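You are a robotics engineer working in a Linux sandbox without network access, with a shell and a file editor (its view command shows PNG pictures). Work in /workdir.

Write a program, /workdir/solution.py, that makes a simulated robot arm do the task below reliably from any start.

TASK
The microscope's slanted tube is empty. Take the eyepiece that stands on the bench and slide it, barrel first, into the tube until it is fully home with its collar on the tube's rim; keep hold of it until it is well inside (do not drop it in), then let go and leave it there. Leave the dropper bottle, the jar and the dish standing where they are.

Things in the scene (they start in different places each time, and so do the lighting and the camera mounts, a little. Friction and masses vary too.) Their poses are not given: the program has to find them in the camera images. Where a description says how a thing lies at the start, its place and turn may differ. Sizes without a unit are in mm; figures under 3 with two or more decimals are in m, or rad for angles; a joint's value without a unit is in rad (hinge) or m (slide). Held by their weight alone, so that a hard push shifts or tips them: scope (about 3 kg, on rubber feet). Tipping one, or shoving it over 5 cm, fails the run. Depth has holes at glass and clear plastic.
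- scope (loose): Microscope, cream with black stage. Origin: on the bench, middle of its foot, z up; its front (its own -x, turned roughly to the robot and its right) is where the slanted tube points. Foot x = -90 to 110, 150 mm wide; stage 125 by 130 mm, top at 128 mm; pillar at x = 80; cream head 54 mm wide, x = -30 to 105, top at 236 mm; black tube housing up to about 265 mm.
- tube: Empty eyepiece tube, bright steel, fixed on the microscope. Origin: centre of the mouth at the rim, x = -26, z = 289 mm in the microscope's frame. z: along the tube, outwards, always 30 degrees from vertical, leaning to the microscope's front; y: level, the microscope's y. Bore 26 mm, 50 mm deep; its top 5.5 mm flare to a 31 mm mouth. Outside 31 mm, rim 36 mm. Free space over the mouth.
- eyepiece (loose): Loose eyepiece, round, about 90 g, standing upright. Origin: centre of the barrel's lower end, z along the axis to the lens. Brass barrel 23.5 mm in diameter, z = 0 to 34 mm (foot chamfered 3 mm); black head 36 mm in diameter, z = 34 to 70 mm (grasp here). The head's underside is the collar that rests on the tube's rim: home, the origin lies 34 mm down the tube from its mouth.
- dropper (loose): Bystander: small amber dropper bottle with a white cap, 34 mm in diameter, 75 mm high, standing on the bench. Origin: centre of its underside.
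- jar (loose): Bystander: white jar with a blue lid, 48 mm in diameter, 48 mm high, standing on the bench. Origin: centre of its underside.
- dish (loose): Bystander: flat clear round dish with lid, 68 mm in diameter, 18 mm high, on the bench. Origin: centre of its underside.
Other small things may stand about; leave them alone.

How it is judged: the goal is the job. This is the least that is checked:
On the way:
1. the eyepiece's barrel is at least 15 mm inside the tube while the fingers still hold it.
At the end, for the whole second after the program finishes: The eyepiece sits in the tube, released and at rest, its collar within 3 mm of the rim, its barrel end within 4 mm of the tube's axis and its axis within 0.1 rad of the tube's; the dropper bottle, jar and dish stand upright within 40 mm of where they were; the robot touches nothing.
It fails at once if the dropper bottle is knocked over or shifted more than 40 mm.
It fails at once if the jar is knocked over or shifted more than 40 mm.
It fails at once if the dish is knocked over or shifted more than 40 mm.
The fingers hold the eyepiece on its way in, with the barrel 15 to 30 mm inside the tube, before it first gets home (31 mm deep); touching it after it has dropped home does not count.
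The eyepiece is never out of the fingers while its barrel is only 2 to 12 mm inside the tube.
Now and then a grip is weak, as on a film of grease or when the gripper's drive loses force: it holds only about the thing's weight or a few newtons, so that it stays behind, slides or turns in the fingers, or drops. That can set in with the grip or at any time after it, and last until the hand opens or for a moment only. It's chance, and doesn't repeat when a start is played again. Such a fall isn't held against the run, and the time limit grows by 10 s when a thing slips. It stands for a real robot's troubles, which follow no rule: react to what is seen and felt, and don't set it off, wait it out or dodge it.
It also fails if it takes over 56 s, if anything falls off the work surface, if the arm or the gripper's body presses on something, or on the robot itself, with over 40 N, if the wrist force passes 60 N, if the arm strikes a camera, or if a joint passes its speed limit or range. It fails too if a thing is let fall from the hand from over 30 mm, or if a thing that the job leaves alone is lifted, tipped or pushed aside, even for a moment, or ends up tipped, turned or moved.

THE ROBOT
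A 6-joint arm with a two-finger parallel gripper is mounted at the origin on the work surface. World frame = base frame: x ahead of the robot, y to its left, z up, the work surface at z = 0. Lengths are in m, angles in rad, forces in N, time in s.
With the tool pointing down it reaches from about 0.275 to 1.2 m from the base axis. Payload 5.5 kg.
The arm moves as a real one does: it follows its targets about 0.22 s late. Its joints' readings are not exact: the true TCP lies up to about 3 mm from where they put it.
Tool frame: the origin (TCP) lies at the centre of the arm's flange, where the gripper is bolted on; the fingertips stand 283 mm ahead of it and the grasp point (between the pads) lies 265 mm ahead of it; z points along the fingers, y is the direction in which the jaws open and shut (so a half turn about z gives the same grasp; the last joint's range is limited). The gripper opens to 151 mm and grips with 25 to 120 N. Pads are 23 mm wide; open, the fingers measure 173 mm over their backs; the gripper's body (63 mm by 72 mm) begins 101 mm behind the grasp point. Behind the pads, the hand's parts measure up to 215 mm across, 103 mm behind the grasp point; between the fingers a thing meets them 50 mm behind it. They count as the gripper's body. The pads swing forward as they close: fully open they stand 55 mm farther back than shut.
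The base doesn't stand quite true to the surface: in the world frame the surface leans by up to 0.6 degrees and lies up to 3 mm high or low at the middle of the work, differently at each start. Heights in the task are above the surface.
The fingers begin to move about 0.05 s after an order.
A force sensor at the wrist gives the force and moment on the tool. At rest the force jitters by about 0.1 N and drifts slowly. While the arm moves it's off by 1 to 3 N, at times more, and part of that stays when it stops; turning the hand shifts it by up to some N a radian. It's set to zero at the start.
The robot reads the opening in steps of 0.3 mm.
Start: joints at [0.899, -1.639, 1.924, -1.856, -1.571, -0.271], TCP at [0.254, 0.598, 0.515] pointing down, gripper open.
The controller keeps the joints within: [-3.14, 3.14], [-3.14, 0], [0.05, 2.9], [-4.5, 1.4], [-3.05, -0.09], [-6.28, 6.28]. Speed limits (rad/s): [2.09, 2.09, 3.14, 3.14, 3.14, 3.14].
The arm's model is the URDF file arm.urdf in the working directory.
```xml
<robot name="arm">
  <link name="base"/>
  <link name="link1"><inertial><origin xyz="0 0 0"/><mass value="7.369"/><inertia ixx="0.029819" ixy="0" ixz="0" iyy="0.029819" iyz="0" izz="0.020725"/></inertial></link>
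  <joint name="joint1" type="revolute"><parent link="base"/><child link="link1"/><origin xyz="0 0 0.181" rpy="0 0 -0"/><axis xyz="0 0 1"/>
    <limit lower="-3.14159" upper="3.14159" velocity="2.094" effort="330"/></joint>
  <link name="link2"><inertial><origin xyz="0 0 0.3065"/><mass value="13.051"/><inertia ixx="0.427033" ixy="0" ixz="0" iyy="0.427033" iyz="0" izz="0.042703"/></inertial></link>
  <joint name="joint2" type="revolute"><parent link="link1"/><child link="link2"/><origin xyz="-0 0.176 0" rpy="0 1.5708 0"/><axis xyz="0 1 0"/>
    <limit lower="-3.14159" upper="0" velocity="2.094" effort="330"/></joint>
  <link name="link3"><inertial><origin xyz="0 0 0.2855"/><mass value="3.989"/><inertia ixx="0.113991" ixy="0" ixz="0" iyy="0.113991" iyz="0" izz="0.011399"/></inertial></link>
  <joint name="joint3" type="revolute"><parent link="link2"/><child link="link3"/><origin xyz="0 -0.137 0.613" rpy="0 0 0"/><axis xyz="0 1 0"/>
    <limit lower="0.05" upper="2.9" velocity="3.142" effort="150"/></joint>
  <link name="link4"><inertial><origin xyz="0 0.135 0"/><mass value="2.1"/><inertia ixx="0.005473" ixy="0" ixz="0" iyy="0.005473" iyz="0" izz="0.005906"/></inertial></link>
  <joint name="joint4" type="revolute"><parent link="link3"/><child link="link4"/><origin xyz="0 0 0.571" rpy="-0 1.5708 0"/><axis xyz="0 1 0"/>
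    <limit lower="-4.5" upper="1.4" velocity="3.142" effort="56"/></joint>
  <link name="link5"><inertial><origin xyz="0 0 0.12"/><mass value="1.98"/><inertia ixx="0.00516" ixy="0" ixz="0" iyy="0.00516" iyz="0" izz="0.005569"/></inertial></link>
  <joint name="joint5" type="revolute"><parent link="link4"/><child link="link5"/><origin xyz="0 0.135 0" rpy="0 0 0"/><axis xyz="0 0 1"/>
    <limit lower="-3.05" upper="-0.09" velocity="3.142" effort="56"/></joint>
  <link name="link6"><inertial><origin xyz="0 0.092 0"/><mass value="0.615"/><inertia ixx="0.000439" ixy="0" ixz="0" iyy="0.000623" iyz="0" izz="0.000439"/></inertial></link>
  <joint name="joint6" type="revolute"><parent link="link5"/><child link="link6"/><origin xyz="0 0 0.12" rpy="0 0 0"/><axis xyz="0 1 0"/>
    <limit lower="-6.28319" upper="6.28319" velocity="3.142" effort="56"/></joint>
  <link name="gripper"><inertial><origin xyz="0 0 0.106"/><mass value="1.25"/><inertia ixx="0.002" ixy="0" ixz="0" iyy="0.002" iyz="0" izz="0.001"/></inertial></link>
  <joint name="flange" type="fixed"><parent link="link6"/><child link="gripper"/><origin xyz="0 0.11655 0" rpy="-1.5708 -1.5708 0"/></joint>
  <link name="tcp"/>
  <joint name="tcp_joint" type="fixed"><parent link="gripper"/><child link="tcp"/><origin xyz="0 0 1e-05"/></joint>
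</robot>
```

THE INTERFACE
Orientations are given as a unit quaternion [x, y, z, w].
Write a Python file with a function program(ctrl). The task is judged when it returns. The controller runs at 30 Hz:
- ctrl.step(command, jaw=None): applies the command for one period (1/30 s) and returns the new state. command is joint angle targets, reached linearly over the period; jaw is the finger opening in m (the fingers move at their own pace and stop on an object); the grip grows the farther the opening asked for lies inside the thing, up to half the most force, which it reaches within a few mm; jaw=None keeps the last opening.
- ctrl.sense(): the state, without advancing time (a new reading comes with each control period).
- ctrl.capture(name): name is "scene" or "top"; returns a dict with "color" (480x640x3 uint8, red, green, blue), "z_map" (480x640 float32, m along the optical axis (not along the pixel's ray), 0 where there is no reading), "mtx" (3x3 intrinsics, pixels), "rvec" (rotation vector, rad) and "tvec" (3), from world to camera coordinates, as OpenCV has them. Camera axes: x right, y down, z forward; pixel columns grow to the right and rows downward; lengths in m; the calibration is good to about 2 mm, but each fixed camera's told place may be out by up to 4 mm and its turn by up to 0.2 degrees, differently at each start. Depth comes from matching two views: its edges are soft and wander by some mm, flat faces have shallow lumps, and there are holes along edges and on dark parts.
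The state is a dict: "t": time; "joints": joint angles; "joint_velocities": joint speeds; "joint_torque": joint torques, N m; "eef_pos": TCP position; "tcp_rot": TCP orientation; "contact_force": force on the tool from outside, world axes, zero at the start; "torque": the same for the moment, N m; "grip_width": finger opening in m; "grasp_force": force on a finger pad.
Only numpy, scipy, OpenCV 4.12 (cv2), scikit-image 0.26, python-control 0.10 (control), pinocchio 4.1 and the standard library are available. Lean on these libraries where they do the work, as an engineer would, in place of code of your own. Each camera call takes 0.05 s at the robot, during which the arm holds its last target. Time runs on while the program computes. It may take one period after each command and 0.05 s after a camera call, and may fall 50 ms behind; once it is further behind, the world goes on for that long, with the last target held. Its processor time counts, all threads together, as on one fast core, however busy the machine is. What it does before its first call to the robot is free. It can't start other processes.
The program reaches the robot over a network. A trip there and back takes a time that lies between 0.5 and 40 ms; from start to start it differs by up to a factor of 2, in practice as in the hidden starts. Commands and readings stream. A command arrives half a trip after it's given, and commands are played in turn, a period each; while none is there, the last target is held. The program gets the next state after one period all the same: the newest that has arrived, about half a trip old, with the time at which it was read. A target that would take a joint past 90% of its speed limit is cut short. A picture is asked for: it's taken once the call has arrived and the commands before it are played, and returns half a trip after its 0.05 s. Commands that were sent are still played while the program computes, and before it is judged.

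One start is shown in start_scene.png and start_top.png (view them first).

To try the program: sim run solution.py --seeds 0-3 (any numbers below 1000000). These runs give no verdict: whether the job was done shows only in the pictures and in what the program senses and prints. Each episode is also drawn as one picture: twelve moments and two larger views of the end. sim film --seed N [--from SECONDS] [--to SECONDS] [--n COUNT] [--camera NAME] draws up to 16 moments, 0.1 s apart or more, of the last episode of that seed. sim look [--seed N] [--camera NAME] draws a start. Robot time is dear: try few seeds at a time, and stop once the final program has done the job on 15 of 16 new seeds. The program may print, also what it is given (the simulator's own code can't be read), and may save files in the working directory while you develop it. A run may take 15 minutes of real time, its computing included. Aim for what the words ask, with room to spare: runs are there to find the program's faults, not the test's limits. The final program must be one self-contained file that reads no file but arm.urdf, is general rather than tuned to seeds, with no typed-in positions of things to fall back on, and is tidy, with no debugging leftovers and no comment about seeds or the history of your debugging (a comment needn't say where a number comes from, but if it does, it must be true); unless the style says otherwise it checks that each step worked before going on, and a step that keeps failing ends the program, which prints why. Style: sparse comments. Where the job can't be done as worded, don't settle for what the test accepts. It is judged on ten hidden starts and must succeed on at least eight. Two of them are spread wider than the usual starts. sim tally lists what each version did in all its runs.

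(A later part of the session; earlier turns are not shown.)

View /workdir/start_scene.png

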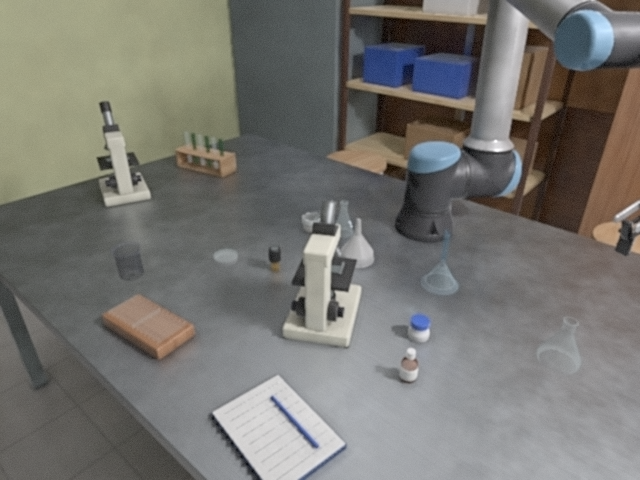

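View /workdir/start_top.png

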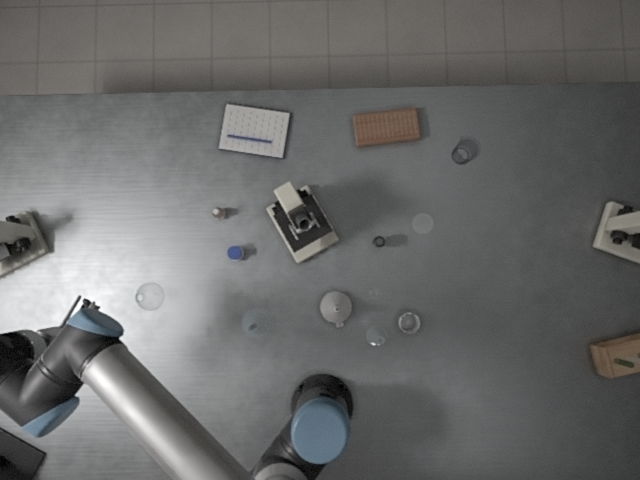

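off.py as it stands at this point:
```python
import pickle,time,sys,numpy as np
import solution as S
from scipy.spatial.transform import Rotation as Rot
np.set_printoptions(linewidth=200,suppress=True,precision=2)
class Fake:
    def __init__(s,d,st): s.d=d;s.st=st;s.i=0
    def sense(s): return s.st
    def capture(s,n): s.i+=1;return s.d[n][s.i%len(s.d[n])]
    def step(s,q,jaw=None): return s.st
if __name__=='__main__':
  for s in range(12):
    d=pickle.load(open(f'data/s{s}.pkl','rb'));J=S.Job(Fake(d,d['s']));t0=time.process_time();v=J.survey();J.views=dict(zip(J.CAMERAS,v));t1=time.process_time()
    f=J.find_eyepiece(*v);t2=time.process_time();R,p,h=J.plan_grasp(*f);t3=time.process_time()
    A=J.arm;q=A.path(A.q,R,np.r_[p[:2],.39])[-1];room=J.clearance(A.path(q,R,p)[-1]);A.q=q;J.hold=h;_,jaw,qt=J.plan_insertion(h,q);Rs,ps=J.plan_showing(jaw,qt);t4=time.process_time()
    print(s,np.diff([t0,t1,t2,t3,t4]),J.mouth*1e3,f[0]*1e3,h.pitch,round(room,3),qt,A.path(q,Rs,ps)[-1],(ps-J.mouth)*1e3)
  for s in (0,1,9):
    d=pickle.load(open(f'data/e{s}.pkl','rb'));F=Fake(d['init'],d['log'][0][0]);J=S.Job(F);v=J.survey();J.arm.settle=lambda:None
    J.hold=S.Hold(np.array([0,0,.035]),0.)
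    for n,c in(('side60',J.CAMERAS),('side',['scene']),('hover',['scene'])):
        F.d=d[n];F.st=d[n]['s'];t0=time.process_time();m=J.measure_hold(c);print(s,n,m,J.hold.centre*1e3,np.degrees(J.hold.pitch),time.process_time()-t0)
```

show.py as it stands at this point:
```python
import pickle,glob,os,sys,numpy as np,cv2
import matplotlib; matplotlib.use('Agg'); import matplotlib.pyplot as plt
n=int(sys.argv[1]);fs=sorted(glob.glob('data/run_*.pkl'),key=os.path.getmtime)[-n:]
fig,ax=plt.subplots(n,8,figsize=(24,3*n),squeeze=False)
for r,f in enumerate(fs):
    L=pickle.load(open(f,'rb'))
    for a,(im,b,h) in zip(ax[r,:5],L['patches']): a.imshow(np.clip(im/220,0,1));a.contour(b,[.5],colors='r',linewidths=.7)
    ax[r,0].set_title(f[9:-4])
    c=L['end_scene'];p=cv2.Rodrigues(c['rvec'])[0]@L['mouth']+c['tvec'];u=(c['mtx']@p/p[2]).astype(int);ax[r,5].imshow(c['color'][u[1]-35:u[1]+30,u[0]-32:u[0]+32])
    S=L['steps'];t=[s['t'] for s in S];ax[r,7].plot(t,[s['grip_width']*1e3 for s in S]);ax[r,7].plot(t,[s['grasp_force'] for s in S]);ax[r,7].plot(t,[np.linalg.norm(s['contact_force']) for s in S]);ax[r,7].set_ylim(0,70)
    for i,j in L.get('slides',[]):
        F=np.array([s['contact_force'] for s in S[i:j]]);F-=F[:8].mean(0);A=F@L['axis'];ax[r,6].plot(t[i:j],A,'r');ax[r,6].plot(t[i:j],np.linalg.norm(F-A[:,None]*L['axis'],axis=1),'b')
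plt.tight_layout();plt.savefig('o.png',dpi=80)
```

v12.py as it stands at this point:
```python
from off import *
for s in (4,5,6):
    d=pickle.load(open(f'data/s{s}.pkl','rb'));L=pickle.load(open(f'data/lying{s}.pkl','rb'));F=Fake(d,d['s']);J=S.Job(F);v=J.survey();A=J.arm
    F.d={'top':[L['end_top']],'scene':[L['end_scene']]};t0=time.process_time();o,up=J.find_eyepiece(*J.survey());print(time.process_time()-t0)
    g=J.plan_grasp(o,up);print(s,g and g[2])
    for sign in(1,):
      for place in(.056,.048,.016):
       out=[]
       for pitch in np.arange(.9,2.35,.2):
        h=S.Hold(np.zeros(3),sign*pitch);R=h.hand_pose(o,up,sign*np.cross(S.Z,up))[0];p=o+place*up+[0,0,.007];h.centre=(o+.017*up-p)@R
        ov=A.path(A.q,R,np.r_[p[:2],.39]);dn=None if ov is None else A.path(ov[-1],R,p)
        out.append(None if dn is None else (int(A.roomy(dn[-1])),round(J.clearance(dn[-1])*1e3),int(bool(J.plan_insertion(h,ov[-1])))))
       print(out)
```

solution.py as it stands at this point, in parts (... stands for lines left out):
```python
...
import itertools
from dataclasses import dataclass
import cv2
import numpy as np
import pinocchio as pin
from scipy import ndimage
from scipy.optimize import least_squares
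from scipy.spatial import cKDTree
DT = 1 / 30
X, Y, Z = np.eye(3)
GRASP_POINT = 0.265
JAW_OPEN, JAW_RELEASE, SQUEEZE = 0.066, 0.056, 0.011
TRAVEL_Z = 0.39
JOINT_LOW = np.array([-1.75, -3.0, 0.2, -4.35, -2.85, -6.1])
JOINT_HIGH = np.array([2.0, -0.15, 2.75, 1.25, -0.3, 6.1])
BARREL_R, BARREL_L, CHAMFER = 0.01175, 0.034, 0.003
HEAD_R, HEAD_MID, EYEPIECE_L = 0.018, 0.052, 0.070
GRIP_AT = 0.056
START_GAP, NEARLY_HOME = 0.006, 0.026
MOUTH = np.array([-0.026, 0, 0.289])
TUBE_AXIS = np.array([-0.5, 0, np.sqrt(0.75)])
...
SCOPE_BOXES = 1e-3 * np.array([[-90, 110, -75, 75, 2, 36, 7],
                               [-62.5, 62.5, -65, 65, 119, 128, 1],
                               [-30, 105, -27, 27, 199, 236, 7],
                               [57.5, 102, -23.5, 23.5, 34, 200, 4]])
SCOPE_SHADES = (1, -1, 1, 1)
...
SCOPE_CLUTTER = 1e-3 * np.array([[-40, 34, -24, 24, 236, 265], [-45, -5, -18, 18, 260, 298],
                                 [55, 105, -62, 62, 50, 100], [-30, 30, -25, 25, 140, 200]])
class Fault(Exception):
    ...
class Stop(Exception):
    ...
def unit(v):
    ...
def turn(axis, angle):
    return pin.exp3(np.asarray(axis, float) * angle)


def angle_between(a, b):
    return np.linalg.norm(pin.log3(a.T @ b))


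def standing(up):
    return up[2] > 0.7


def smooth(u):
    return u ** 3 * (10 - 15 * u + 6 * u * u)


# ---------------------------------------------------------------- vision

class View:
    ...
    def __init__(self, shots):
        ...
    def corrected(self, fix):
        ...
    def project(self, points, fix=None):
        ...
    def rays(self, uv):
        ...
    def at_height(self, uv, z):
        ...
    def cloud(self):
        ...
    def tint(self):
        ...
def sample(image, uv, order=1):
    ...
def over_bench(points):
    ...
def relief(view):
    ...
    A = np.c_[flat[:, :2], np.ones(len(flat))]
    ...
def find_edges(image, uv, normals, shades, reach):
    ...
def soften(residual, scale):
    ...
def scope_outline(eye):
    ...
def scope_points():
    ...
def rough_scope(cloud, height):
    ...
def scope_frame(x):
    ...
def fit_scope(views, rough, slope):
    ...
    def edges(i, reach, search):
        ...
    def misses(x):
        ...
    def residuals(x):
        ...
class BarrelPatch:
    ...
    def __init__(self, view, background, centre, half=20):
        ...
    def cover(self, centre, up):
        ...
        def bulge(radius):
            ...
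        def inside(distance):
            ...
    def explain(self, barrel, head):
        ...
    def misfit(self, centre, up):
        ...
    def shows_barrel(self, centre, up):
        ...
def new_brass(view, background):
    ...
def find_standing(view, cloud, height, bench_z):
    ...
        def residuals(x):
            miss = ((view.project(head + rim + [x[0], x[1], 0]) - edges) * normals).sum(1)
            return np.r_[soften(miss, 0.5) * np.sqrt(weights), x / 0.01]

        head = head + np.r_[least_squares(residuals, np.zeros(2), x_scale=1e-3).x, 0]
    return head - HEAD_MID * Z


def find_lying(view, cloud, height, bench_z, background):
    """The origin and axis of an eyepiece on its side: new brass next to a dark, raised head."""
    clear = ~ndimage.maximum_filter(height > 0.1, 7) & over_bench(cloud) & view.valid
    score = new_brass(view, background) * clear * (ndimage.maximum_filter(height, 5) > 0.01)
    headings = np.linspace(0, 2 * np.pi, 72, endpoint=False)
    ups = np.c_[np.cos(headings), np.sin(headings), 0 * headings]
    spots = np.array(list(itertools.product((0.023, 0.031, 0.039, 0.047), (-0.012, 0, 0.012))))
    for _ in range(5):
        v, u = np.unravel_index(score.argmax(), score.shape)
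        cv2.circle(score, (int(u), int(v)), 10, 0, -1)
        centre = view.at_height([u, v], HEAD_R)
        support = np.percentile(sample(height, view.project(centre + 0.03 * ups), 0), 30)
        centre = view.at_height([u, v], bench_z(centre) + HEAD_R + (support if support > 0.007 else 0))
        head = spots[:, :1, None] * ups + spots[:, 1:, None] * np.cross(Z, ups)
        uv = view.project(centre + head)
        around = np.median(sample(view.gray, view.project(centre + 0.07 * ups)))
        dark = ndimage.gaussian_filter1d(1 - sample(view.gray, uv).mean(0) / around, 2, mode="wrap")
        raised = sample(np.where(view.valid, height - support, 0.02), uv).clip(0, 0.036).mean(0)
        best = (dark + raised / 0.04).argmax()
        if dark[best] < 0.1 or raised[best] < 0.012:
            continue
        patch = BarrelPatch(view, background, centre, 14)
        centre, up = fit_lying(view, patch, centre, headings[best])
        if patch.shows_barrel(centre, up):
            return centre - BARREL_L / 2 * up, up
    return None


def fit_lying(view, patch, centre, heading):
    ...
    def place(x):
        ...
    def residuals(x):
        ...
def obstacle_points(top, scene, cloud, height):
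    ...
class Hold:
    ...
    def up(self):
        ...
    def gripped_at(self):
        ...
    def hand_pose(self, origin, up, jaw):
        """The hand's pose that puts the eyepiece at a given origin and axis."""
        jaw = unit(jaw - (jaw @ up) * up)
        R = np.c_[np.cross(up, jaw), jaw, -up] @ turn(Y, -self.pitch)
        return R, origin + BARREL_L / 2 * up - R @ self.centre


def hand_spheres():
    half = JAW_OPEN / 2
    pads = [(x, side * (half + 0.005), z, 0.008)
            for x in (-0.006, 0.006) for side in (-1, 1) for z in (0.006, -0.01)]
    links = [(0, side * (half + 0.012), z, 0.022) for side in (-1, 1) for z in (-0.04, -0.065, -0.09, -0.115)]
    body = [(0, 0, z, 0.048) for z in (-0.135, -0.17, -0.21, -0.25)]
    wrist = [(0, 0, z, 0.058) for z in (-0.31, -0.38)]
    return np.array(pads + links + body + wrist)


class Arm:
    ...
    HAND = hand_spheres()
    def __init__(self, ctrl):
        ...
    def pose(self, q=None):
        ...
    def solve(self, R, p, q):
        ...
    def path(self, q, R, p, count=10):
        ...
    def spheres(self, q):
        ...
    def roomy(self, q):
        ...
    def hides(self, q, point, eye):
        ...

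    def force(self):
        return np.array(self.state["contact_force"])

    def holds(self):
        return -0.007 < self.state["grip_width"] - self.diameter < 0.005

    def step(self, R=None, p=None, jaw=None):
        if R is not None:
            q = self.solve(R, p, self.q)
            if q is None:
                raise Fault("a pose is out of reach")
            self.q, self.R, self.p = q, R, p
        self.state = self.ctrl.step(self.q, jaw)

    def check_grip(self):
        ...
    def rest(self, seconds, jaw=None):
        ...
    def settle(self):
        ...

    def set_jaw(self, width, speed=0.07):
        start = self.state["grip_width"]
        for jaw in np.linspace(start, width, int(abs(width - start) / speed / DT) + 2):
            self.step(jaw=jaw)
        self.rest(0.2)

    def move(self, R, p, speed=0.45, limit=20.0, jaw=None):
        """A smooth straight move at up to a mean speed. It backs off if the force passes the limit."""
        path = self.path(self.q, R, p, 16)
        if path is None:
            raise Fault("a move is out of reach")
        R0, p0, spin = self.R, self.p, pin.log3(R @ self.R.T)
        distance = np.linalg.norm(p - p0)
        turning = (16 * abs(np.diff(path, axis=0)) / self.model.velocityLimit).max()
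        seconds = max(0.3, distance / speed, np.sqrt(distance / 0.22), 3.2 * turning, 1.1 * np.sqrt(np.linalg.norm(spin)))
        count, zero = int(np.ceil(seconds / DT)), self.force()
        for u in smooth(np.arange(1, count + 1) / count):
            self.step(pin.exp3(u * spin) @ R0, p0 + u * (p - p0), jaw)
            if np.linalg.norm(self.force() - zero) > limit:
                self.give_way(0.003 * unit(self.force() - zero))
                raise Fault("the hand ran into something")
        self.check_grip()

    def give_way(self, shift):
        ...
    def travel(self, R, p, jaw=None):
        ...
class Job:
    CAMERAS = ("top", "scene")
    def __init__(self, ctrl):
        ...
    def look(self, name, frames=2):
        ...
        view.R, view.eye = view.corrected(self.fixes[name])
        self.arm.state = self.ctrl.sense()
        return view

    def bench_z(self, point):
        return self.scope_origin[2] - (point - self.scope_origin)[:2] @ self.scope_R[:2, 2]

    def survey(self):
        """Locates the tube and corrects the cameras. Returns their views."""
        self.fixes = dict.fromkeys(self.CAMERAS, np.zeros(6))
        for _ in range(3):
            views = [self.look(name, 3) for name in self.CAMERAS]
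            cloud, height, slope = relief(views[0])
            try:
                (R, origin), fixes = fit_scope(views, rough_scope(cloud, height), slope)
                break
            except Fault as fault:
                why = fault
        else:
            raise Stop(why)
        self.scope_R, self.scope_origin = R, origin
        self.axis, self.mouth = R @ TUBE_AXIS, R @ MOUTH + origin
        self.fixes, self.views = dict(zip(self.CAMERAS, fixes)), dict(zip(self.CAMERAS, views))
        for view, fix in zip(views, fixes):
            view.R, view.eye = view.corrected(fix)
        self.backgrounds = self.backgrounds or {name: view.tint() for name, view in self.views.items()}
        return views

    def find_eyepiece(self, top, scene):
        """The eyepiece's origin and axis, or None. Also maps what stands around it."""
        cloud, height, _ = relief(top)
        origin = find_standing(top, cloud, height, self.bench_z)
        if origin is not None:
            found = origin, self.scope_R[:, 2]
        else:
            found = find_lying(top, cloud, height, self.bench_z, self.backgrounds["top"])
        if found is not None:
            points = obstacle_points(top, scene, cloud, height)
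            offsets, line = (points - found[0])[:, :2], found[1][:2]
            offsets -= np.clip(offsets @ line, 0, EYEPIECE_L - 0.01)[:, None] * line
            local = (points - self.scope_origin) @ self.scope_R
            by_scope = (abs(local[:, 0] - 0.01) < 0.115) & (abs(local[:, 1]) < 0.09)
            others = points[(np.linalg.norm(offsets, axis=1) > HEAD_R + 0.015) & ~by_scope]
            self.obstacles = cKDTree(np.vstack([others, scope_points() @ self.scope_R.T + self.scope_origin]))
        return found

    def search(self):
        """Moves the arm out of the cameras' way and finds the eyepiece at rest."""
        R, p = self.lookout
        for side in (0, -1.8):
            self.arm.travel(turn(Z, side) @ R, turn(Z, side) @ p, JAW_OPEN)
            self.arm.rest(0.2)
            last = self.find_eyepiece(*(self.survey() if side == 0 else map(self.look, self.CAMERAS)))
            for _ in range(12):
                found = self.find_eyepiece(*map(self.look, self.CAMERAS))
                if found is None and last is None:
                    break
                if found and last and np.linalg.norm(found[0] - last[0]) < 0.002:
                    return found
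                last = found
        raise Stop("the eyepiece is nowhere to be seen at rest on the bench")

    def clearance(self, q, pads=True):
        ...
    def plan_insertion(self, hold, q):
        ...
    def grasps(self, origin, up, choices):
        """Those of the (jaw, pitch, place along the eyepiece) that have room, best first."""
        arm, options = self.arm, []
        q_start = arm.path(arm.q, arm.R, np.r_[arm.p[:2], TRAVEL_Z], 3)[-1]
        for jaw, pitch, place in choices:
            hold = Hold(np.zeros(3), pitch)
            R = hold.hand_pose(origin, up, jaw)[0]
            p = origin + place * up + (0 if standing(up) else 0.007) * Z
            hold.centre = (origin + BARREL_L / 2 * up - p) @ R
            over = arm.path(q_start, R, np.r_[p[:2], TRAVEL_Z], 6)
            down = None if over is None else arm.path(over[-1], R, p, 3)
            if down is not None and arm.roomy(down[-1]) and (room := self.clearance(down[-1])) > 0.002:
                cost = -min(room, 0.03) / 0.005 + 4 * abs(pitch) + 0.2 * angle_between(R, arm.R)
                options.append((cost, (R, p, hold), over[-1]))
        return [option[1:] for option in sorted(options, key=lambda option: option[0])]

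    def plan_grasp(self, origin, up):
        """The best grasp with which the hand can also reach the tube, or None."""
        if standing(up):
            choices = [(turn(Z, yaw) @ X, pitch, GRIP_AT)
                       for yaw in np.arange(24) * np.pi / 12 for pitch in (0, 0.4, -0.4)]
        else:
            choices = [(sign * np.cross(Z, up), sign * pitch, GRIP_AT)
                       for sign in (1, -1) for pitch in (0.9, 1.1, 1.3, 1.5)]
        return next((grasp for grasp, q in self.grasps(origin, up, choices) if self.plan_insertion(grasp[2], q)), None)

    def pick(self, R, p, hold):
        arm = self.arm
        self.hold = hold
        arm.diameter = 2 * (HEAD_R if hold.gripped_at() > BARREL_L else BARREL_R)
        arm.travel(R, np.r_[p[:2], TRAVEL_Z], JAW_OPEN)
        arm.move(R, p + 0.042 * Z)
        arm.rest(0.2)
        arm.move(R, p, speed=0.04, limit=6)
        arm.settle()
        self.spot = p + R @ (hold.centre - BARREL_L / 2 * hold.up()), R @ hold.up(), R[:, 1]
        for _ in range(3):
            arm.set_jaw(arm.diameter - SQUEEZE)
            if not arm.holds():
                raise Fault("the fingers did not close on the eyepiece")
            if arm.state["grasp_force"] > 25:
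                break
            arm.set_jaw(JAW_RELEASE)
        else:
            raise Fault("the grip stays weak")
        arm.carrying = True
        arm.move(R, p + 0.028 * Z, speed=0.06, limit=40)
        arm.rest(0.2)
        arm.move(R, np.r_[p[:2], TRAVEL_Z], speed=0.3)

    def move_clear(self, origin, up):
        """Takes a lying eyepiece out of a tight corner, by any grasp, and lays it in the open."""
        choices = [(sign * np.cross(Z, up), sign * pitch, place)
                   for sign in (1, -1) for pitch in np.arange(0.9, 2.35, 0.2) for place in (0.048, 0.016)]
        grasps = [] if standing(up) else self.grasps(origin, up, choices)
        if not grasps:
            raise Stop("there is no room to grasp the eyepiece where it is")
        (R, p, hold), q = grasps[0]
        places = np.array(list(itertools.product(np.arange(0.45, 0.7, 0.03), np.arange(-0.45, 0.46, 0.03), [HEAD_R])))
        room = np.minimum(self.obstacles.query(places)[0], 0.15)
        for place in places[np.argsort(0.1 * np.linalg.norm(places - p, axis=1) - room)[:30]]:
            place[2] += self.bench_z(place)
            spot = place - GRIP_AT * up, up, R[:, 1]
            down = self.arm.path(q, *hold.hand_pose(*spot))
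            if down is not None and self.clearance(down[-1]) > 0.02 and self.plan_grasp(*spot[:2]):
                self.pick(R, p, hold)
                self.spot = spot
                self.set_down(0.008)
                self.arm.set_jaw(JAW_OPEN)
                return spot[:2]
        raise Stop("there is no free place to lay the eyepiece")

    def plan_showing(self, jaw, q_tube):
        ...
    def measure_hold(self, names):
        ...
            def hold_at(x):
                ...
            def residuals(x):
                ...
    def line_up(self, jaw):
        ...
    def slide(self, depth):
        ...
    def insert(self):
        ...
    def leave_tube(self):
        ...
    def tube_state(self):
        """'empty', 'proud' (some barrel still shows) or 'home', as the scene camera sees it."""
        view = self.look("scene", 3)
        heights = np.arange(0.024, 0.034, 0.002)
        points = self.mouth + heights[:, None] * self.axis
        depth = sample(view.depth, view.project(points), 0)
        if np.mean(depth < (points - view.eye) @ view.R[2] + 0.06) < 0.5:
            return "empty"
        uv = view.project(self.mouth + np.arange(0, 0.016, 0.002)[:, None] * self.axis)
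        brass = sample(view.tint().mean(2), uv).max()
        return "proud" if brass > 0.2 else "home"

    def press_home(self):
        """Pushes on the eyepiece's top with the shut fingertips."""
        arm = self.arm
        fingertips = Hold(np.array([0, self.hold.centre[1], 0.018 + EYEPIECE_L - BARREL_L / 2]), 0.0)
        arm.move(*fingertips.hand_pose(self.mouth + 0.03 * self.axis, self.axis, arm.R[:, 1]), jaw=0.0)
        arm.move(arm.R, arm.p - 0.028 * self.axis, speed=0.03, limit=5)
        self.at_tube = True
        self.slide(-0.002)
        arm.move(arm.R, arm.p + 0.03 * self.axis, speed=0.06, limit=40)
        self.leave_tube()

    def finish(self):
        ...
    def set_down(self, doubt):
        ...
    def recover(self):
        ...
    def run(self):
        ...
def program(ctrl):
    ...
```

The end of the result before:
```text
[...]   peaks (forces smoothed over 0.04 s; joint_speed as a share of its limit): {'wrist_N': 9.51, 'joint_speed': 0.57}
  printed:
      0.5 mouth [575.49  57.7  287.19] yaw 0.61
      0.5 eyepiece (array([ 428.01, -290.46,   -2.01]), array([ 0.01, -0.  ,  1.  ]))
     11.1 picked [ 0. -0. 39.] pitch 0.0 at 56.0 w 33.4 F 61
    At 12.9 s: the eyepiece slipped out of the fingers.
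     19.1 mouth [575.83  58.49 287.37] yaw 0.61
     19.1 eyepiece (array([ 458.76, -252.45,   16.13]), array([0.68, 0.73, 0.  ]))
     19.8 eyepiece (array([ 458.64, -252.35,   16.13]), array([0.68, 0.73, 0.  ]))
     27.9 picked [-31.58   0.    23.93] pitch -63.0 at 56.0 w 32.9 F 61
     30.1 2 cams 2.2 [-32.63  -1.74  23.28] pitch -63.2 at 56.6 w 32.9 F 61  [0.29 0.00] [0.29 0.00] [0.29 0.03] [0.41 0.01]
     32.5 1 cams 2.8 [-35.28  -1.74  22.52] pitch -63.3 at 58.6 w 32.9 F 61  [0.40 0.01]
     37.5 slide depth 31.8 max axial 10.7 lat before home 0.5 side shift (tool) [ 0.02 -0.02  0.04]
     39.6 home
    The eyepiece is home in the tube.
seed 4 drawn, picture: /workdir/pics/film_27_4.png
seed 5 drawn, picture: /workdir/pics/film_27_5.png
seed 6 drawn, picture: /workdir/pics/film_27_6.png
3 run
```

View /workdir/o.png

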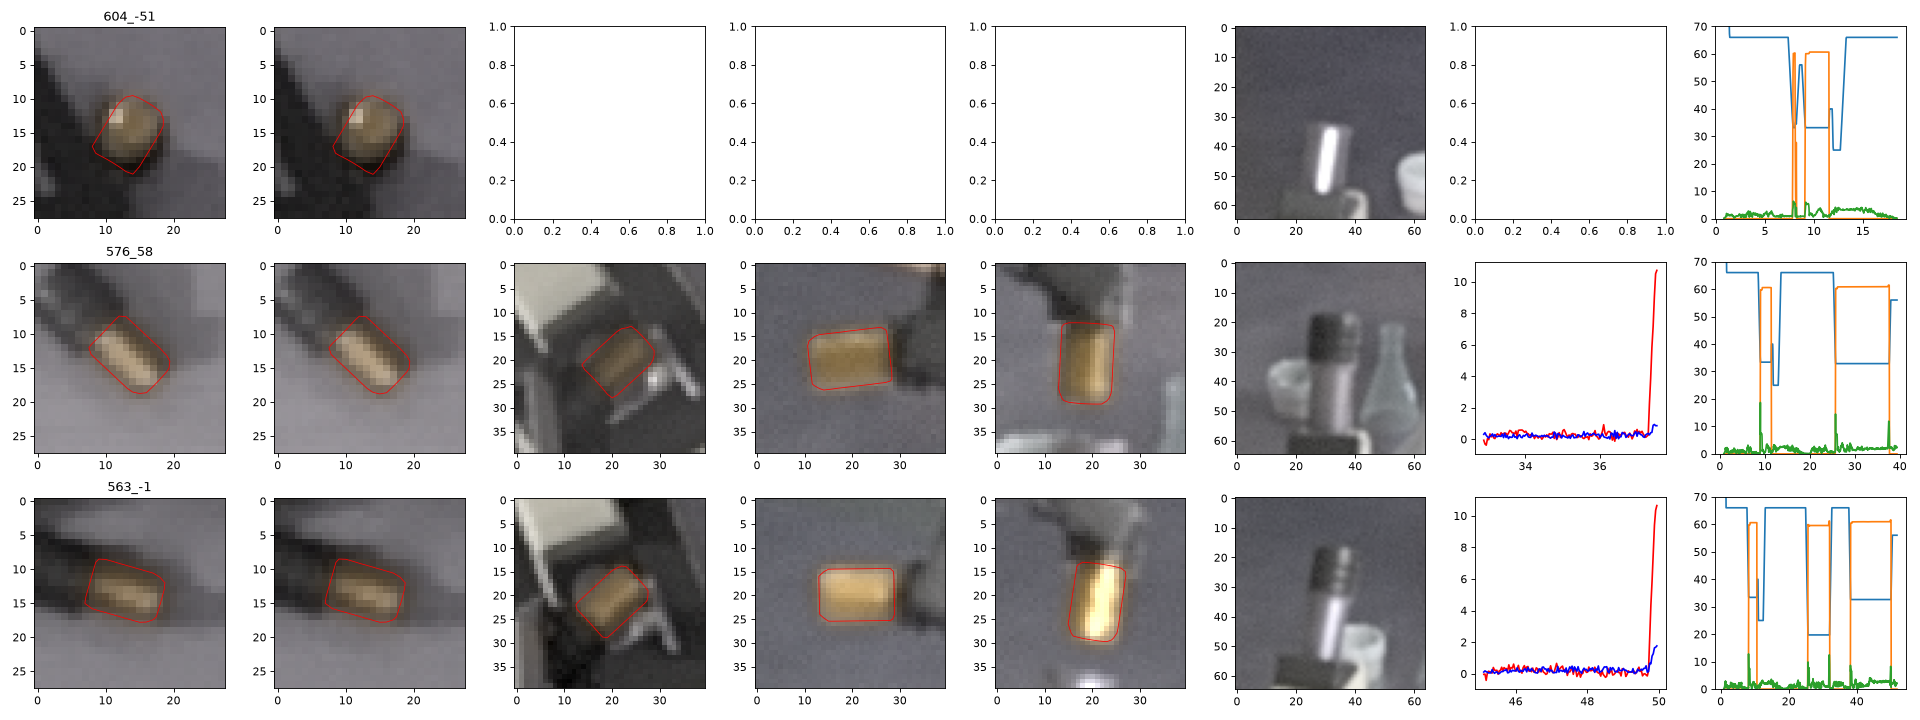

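```bash
cd /workdir; cp data/run_604_-51.pkl data/odd5.pkl; cat > v13.py <<'E'
from off import *
import matplotlib; matplotlib.use('Agg'); import matplotlib.pyplot as plt
fig,ax=plt.subplots(2,2,figsize=(14,14));ax=ax.ravel();L=pickle.load(open('data/odd5.pkl','rb'))
for i,n in enumerate(('top','scene')):
    v=S.View([L['end_'+n]]);u=v.project(np.array([.66,-.128,.03]));ax[i].imshow(np.clip(v.rgb/200,0,1))
    if i==0: ax[2].imshow(np.where(v.valid,S.relief(v)[1],np.nan),vmin=0,vmax=.13,cmap='turbo')
    for a in ([ax[0],ax[2]] if i==0 else [ax[1]]):a.set_xlim(u[0]-35,u[0]+35);a.set_ylim(u[1]+35,u[1]-35)
St=[s for s in L['steps'] if 7<s['t']<10];ax[3].plot([s['t'] for s in St],[[s['grip_width']*1e3,s['grasp_force']] for s in St],'.-')
plt.tight_layout();plt.savefig('o.png',dpi=80)
E
python v13.py
```

View /workdir/o.png

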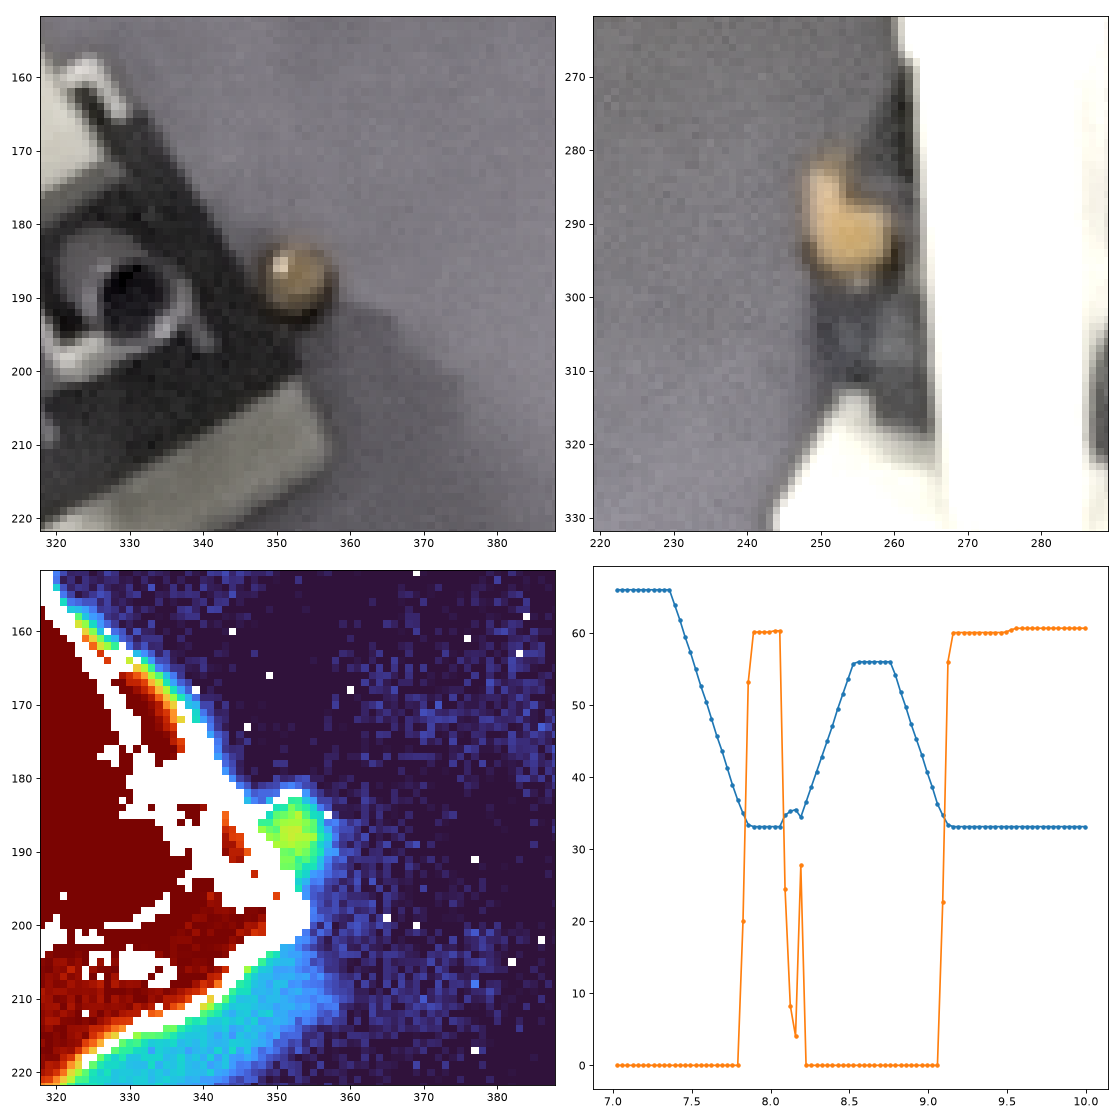

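```bash
cd /workdir; python - <<'E'
t=open('solution.py').read()
def rep(a,b):
    global t
    assert t.count(a)==1,(t.count(a),a)
    t=t.replace(a,b)
def between(a,b,new):
    global t
    i=t.index(a);j=t.index(b,i);t=t[:i]+new+t[j:]
t=t.replace("find_lying","find_fallen")
rep('''"""The origin and axis of an eyepiece on its side: new brass next to a dark, raised head."""''','''"""The origin and axis of an eyepiece on its side or on its head, from newly seen brass."""''')
rep("""        centre = view.at_height([u, v], bench_z(centre) + HEAD_R + (support if support > 0.007 else 0))
""","""        floor = bench_z(centre) + (support if support > 0.007 else 0)
        if height[v - 2:v + 3, u - 2:u + 3].max() - support > 0.05:
            centre = view.at_height([u, v], floor + EYEPIECE_L - BARREL_L / 2)
            patch = BarrelPatch(view, background, centre, 14)
            shift = least_squares(lambda x: patch.misfit(centre + np.r_[x, 0], -Z), np.zeros(2),
                                  x_scale=1e-3, max_nfev=10).x
            centre = centre + np.r_[shift, 0]
            if patch.shows_barrel(centre, -Z):
                return centre + BARREL_L / 2 * Z, -Z
        centre = view.at_height([u, v], floor + HEAD_R)
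""")
rep("""def standing(up):
    return up[2] > 0.7


""","")
rep("""            p = origin + place * up + (0 if standing(up) else 0.007) * Z
""","""            p = origin + place * up
            if up[2] < 0.7:
                # Keeps the fingertips off the bench while the eyepiece is on its side.
                p = p - 0.007 * unit(R[:, 2] - (R[:, 2] @ up) * up)
""")
between("    def plan_grasp","    def pick",'''    def plan_grasp(self, origin, up):
        """The best grasp with which the hand can also reach the tube, or None."""
        if up[2] < -0.7:
            return None
        choices = grasp_choices(up, (0, 0.4) if up[2] > 0.7 else (0.9, 1.1, 1.3, 1.5), [GRIP_AT])
        return next((grasp for grasp, q in self.grasps(origin, up, choices) if self.plan_insertion(grasp[2], q)), None)

''')
rep("def hand_spheres():",'''def grasp_choices(up, pitches, places):
    """(jaw, pitch, place along the eyepiece) with level jaws and the hand coming from above."""
    if abs(up[2]) > 0.7:
        jaws = itertools.product([turn(Z, yaw) @ X for yaw in np.arange(24) * np.pi / 12], (1, -1))
    else:
        jaws = [(sign * np.cross(Z, up), sign) for sign in (1, -1)]
    return [(jaw, sign * pitch, place) for jaw, sign in jaws for pitch in pitches for place in places
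            if pitch or sign > 0]


def hand_spheres():''')
rep('''"""Those of the (jaw, pitch, place along the eyepiece) that have room, best first."""''','''"""The choices that have room, best first, each with the joint angles above it."""''')
between('''        """Takes a lying eyepiece''',"        if not grasps:",'''        """Takes a fallen eyepiece by any grasp that has room and lays it on its side in the open."""
        if up[2] < -0.7:
            choices = grasp_choices(up, (2.2, 2.4), [0.014])
        else:
            choices = grasp_choices(up, np.arange(0.9, 2.35, 0.2), (0.048, 0.016))
        grasps = self.grasps(origin, up, choices) if up[2] < 0.7 else []
''')
rep("""        (R, p, hold), q = grasps[0]
""","""        (R, p, hold), q = grasps[0]
        up = np.sign(hold.pitch) * unit(np.cross(R[:, 1], Z))
""")
between("""        for _ in range(3):
            arm.set_jaw(arm.diameter""","    def move_clear",'''        for _ in range(3):
            arm.set_jaw(arm.diameter - SQUEEZE)
            if not arm.holds():
                raise Fault("the fingers did not close on the eyepiece")
            if arm.firm():
                arm.carrying = True
                arm.move(R, p + 0.02 * Z, speed=0.05, limit=40)
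                arm.rest(0.2)
                if arm.firm():
                    break
                arm.move(R, p, speed=0.02, limit=8)
                arm.settle()
                arm.carrying = False
            print("The grip is weak; gripping again.")
            arm.set_jaw(JAW_RELEASE)
        else:
            raise Fault("the grip stays weak")
        arm.move(R, np.r_[p[:2], TRAVEL_Z], speed=0.3)
        if not arm.firm():
            raise Fault("the grip went weak on the way up")

''')
rep("    def step(self, R=None",'''    def firm(self):
        return self.state["grasp_force"] > 25

    def step(self, R=None''')
between("        for side in (0, -1.8):","            for _ in range(12):",'''        mirrored = turn(Z, -2 * np.arctan2(p[1], p[0]))
        lookouts = sorted([(R, p), (mirrored @ R, mirrored @ p)], key=lambda pose: np.linalg.norm(pose[1] - self.arm.p))
        for pose in lookouts:
            self.arm.travel(*pose, JAW_OPEN)
            self.arm.rest(0.2)
            last = self.find_eyepiece(*self.survey())
''')
rep("""        origin = find_standing(top, cloud, height, self.bench_z)
""","""        origin = find_standing(top, cloud, height * ~self.over_scope(cloud, 0.005), self.bench_z)
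""")
rep("""            local = (points - self.scope_origin) @ self.scope_R
            by_scope = (abs(local[:, 0] - 0.01) < 0.115) & (abs(local[:, 1]) < 0.09)
            others = points[(np.linalg.norm(offsets, axis=1) > HEAD_R + 0.015) & ~by_scope]
""","""            others = points[(np.linalg.norm(offsets, axis=1) > HEAD_R + 0.015) & ~self.over_scope(points, 0.015)]
""")
rep("    def survey(self):",'''    def over_scope(self, points, margin):
        local, foot = (points - self.scope_origin) @ self.scope_R[:, :2], SCOPE_BOXES[0]
        return ((local > foot[[0, 2]] - margin) & (local < foot[[1, 3]] + margin)).all(-1)

    def survey(self):''')
rep("def move(self, R, p, speed=0.45,","def move(self, R, p, speed=0.55,")
rep("3.2 * turning","2.9 * turning")
open('solution.py','w').write(t)
E
cat > v14.py <<'E'
from off import *
import glob,cv2
d=pickle.load(open(f'data/s5.pkl','rb'));L=pickle.load(open(f'data/odd5.pkl','rb'));F=Fake(d,d['s']);J=S.Job(F);v=J.survey();A=J.arm
F.d={'top':[L['end_top']],'scene':[L['end_scene']]};o,up=J.find_eyepiece(*J.survey());print(o*1e3,up)
g=J.grasps(o,up,S.grasp_choices(up,(2.2,2.4),[.014]));print(len(g),g[:1])
for s,k in((0,'554_-40'),(1,'699_-79'),(2,'604_49'),(3,'448_-13'),(4,'563_-1'),(6,'576_58'),(5,'604_-51')):
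    d=pickle.load(open(f'data/s{s}.pkl','rb'));L=pickle.load(open(f'data/run_{k}.pkl','rb'));F=Fake(d,d['s']);J=S.Job(F);v0=J.survey()[1]
    F.d={'scene':[L['end_scene']]};v=J.look('scene');P=J.mouth+np.arange(0,.042,.003)[:,None]*J.axis
    print(s);
    for w in (v0,v): z=S.sample(w.depth,w.project(P),0);print('  ',np.where(z>0,z-(P-w.eye)@w.R[2],np.nan).round(3)*1e3)
    print('  ',S.sample(v.tint().mean(2),v.project(P)))
E
python v14.py
```

```text
[ 657.49 -127.04   68.03] [-0. -0. -1.]
18 [((array([[-0.29,  0.87, -0.4 ],
       [ 0.51,  0.5 ,  0.7 ],
       [ 0.81,  0.  , -0.59]]), array([ 0.66, -0.13,  0.05]), Hold(centre=array([0.  , 0.  , 0.01]), pitch=2.2)), array([-0.65, -1.16,  1.21, -0.73, -1.25, -2.9 ]))]
0
   [ nan  nan 681. 707. 720. 741. 739. 750. 764. 771. 783. 786. 805. 815.]
   [-12. -12. -13. -16. -15. -15. -16. -13. -13.  nan  nan  nan  nan  nan]
   [-0.02 -0.02 -0.01 -0.01 -0.01 -0.01 -0.02 -0.02 -0.02 -0.02 -0.02 -0.03 -0.04 -0.05]
1
   [ nan  nan  nan  nan 677. 695. 712. 722. 725. 746. 747. 767. 772. 793.]
   [-16. -16. -16. -17. -17. -17. -19. -17. -17. -17.  -8.  nan  nan  nan]
   [-0.04 -0.03 -0.02 -0.01 -0.01 -0.01 -0.02 -0.02 -0.01 -0.01 -0.01 -0.01  0.    0.02]
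2
   [ nan 570. 620. 667. 676. 697. 707. 716. 730. 731. 751. 761. 779. 787.]
   [-11. -13. -12. -14. -13. -16. -14. -14. -12. -14.  24. 101.  nan 649.]
   [-0.02 -0.01 -0.01 -0.01 -0.01 -0.01 -0.01 -0.01 -0.01 -0.01 -0.02 -0.02 -0.04 -0.04]
3
   [160. 319. 464. 744. 742. 760. 769. 786. 795. 805. 820. 846. 860. 869.]
   [-14. -14. -13. -16. -13. -17. -14. -18.  nan -15. -13.  nan  nan 438.]
   [-0.    0.    0.    0.01  0.    0.01  0.01  0.01  0.01  0.    0.01  0.    0.   -0.  ]
4
   [ nan  nan 665. 705. 721. 741. 753. 761. 780. 791. 791. 806. 811. 820.]
   [-21. -20. -17. -20. -20. -22. -21. -19. -12.  -4.  nan  nan  nan  nan]
   [-0.03 -0.02 -0.01 -0.01 -0.   -0.   -0.   -0.   -0.   -0.   -0.   -0.01 -0.02 -0.05]
6
   [ 31.  nan  nan  nan 628. 666. 679. 694. 701. 705. 722. 726. 747. 749.]
   [-20. -23. -23. -22. -22. -22. -22. -20. -20. -17. -18.  -6. 134.  nan]
   [-0.   -0.   -0.   -0.01  0.    0.    0.    0.    0.01  0.    0.   -0.   -0.02 -0.03]
5
   [ nan  nan 666. 691. 714. 722. 737. 746. 748. 760. 771. 773. 787. 802.]
   [ nan  nan 676. 700. 717. 725. 740. 744. 739. 761. 764. 767. 788. 790.]
   [-0.04 -0.06 -0.07 -0.08 -0.08 -0.09 -0.09 -0.09 -0.09 -0.09 -0.09 -0.09 -0.09 -0.09]
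```

```bash
cd /workdir; python - <<'E'
t=open('solution.py').read()
i=t.index("        heights = np.arange(0.024");j=t.index("    def press_home")
t=t[:i]+'''        head = self.mouth + np.arange(0.01, 0.023, 0.002)[:, None] * self.axis
        depth = sample(ndimage.maximum_filter(view.depth, 3), view.project(head), 0)
        if np.mean(abs(depth - (head - view.eye) @ view.R[2] + HEAD_R) < 0.035) < 0.4:
            return "empty"
        line = self.mouth + np.arange(-0.016, 0.016, 0.002)[:, None] * self.axis
        tint = sample(view.tint().mean(2), view.project(line))
        return "proud" if tint[6:].max() - tint[:3].mean() > 0.09 else "home"

'''+t[j:]
open('solution.py','w').write(t)
E
cat > inj_weak.py <<'E'
_I={'j':.0335}
def _p(s,a,r): _I.setdefault('t',len(_LOG['steps']))
_wrap('pick',_p)
def INJECT(s):
    if 't' in _I and not _I.get('off') and len(_LOG['steps'])-_I['t']>3:
        if s.jaw>.03: _I['off']=1;return None
        F=_LOG['steps'][-1]['grasp_force'];_I['j']+=np.clip((F-FW)*1.2e-5,-5e-5,2e-4)
        if len(_LOG['steps'])%30==0: print('   F %.1f j %.2f'%(F,_I['j']*1e3))
        return _I['j']
E
cat > inj_early.py <<'E'
_I={}
def INJECT(s):
    if _LOG.get('phase')=='slide' and not _I.get('done'):
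        _I['n']=_I.get('n',0)+1
        if _I['n']>NE+6: _I['done']=1
        if _I['n']>NE: return .04
E
(cat solution.py dev_tail.py inj_weak.py; echo FW=1.0) > dev.py; sim run dev.py --seeds 7; (cat solution.py dev_tail.py inj_weak.py; echo FW=2.5) > dev.py; sim run dev.py --seeds 8;  (cat solution.py dev_tail.py inj_early.py; echo NE=62) > dev.py; sim run dev.py --seeds 10; python show.py 3
```

View /workdir/o.png

```text
seed 7: ran (23.32 s, 0.74 s of it while the program computed)
  peaks (forces smoothed over 0.04 s; joint_speed as a share of its limit): {'wrist_N': 8.5, 'joint_speed': 0.6}
  printed:
      0.6 mouth [599.3   33.76 289.35] yaw 0.49
      0.6 eyepiece (array([405.05, 406.85,   2.25]), array([-0.01, -0.01,  1.  ]))
      8.5 picked [ 0.  0. 39.] pitch 0.0 at 56.0 w 33.4 F 61
       F 0.7 j 36.11
       F 1.0 j 36.06
     11.2 2 cams 3.9 [ 3.07  2.34 40.13] pitch -0.4 at 57.1 w 36.0 F 1  [0.37 0.01] [0.43 0.01]
       F 1.0 j 36.06
       F 1.0 j 36.06
     13.4 1 cams 6.4 [-2.35  2.34 36.67] pitch -0.2 at 53.7 w 36.0 F 1  [0.41 0.01]
       F 1.0 j 36.06
       F 1.0 j 36.06
       F 1.0 j 36.07
       F 1.0 j 36.07
       F 1.0 j 36.07
       F 1.1 j 36.09
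     19.7 slide depth 35.3 max axial 4.4 lat before home 0.7 side shift (tool) [ 0.1 -0.   0. ]
     21.8 home
    The eyepiece is home in the tube.
seed 7 drawn, picture: /workdir/pics/film_28_7.png
1 run
seed 8: ran (21.34 s, 0.4 s of it while the program computed)
  peaks (forces smoothed over 0.04 s; joint_speed as a share of its limit): {'wrist_N': 7.72, 'joint_speed': 0.59}
  printed:
      0.5 mouth [565.21  60.85 287.34] yaw 0.93
      0.5 eyepiece (array([541.98, 268.65,  -2.09]), array([0., 0., 1.]))
      8.4 picked [-0.  0. 39.] pitch 0.0 at 56.0 w 33.1 F 61
       F 18.5 j 35.49
       F 2.5 j 35.75
     10.8 2 cams 5.0 [ 1.22  2.89 35.07] pitch 0.1 at 52.1 w 35.8 F 3  [0.38 0.01] [0.40 0.01]
       F 2.5 j 35.74
       F 2.5 j 35.74
     12.8 1 cams 0.8 [ 1.51  2.89 34.39] pitch 0.2 at 51.4 w 35.8 F 3  [0.39 0.02]
       F 2.5 j 35.74
       F 2.5 j 35.75
       F 2.5 j 35.75
       F 2.5 j 35.76
       F 2.6 j 35.78
     17.8 slide depth 31.0 max axial 5.5 lat before home 1.0 side shift (tool) [ 0.05 -0.11 -0.  ]
     19.9 home
    The eyepiece is home in the tube.
seed 8 drawn, picture: /workdir/pics/film_29_8.png
1 run
seed 10: ran (48.91 s, 0.95 s of it while the program computed)
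  peaks (forces smoothed over 0.04 s; joint_speed as a share of its limit): {'wrist_N': 41.02, 'joint_speed': 0.61}
  printed:
      0.4 mouth [ 549.28 -130.33  287.51] yaw 0.43
      0.4 eyepiece (array([544.03, 367.47,   2.34]), array([ 0.  , -0.01,  1.  ]))
      8.3 picked [-0.  0. 39.] pitch 0.0 at 56.0 w 33.1 F 61
     10.7 2 cams 4.3 [-1.17 -2.06 42.46] pitch -0.8 at 59.5 w 33.1 F 61  [0.37 0.02] [0.44 0.01]
     13.0 1 cams 8.2 [-9.23 -2.06 40.81] pitch -0.5 at 57.9 w 33.1 F 61  [0.42 0.01]
     13.8 1 cams 0.1 [-9.13 -2.06 40.84] pitch -0.5 at 57.9 w 33.1 F 61  [0.43 0.01]
     16.9 slide depth 7.6 max axial 41.7 lat before home 0.6 side shift (tool) [ 1.02 -0.5   0.01]
    The barrel stuck 8 mm down the tube; lining it up again.
    At 17.3 s: the hand ran into something.
     23.2 put back
     27.1 mouth [ 549.29 -130.3   287.64] yaw 0.43
     27.1 eyepiece (array([548.92, 375.09,   2.46]), array([ 0.  , -0.01,  1.  ]))
     27.7 eyepiece (array([548.89, 375.12,   2.47]), array([ 0.  , -0.01,  1.  ]))
     34.5 picked [ 0.  0. 39.] pitch 0.0 at 56.0 w 33.1 F 61
     36.9 2 cams 4.3 [-0.86 -1.89 42.71] pitch -0.9 at 59.7 w 33.1 F 61  [0.37 0.02] [0.44 0.01]
     39.1 1 cams 8.3 [-8.99 -1.89 40.59] pitch -0.6 at 57.7 w 33.1 F 61  [0.43 0.01]
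     40.0 1 cams 0.2 [-8.96 -1.89 40.8 ] pitch -0.5 at 57.9 w 33.1 F 61  [0.42 0.01]
     45.4 slide depth 32.9 max axial 11.2 lat before home 1.8 side shift (tool) [-0.05 -0.26 -0.  ]
     47.5 home
    The eyepiece is home in the tube.
seed 10 drawn, picture: /workdir/pics/film_30_10.png
1 run
```

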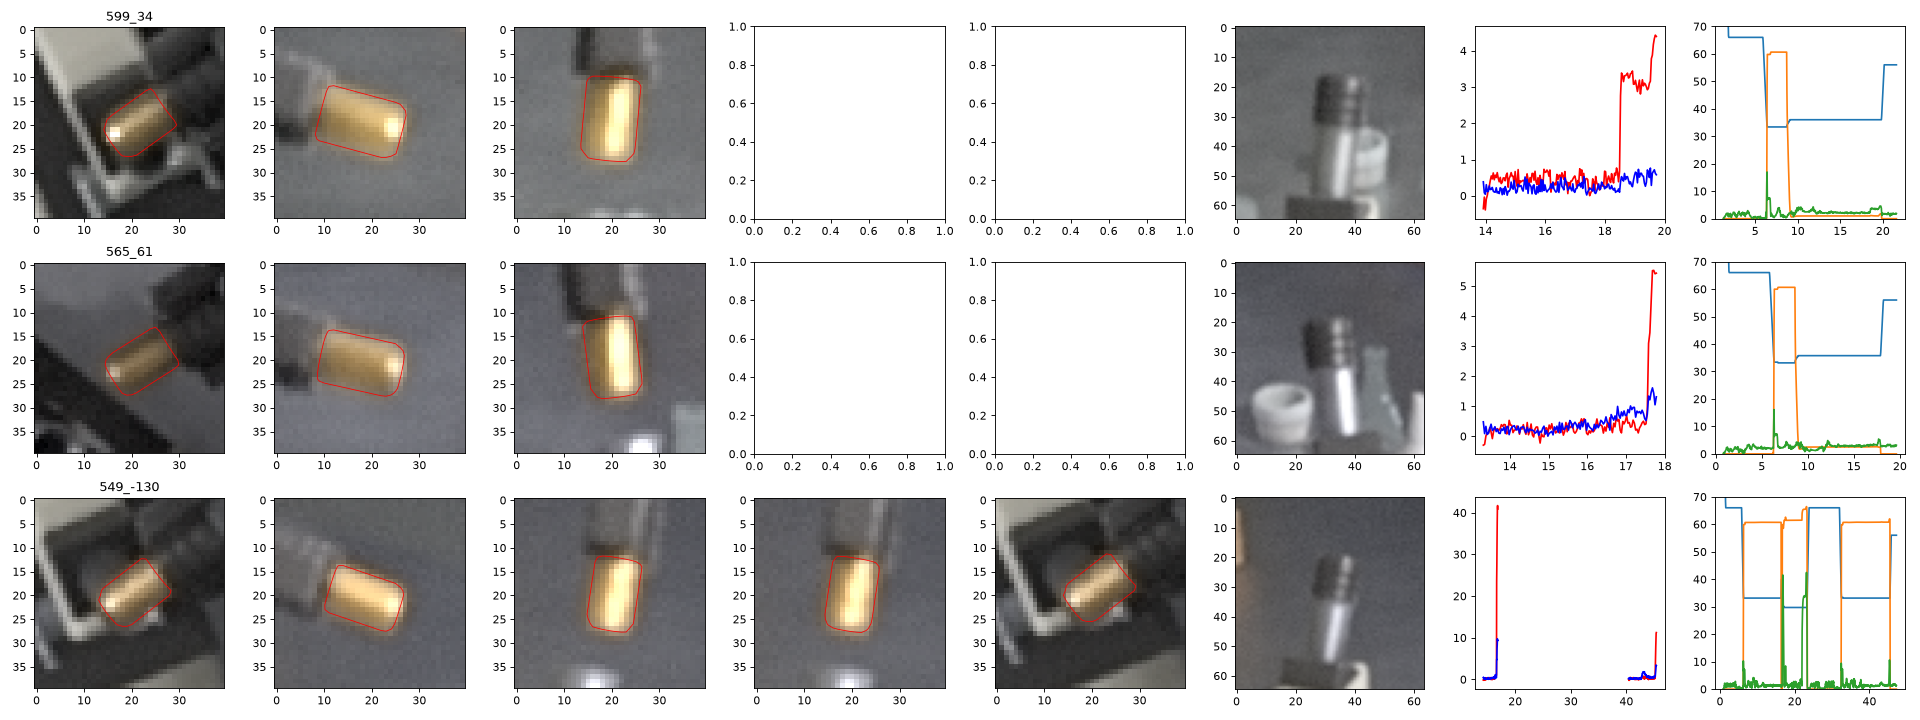

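```bash
cd /workdir; cat > v15.py <<'E'
import pickle,numpy as np
from scipy.optimize import least_squares
from scipy import signal
for s in (0,1,9):
    L=pickle.load(open(f'data/e{s}.pkl','rb'))['log'][:75]
    q=np.array([l[0]['joints'] for l in L])[:,1];c=np.array([l[2] for l in L])[:,1];q=q-c[0];c=c-c[0];k=np.arange(len(q))/30;tt=np.arange(0,k[-1],.002)
    def f(x):
        y=signal.lsim(([1],np.polymul([abs(x[1]),1],[abs(x[2]),1])),np.interp(tt-x[0],k,c),tt)[1];return np.interp(k,tt,y)-q
    r=least_squares(f,[.08,.1,.03]);print(r.x,np.std(r.fun))
E
python v15.py
```

```text
[0.05284264 0.10948414 0.05989614] 8.871961750391144e-05
[0.06257499 0.11348874 0.05536989] 8.653896041390475e-05
[0.08810219 0.07596495 0.07596301] 0.005713408629350452
```

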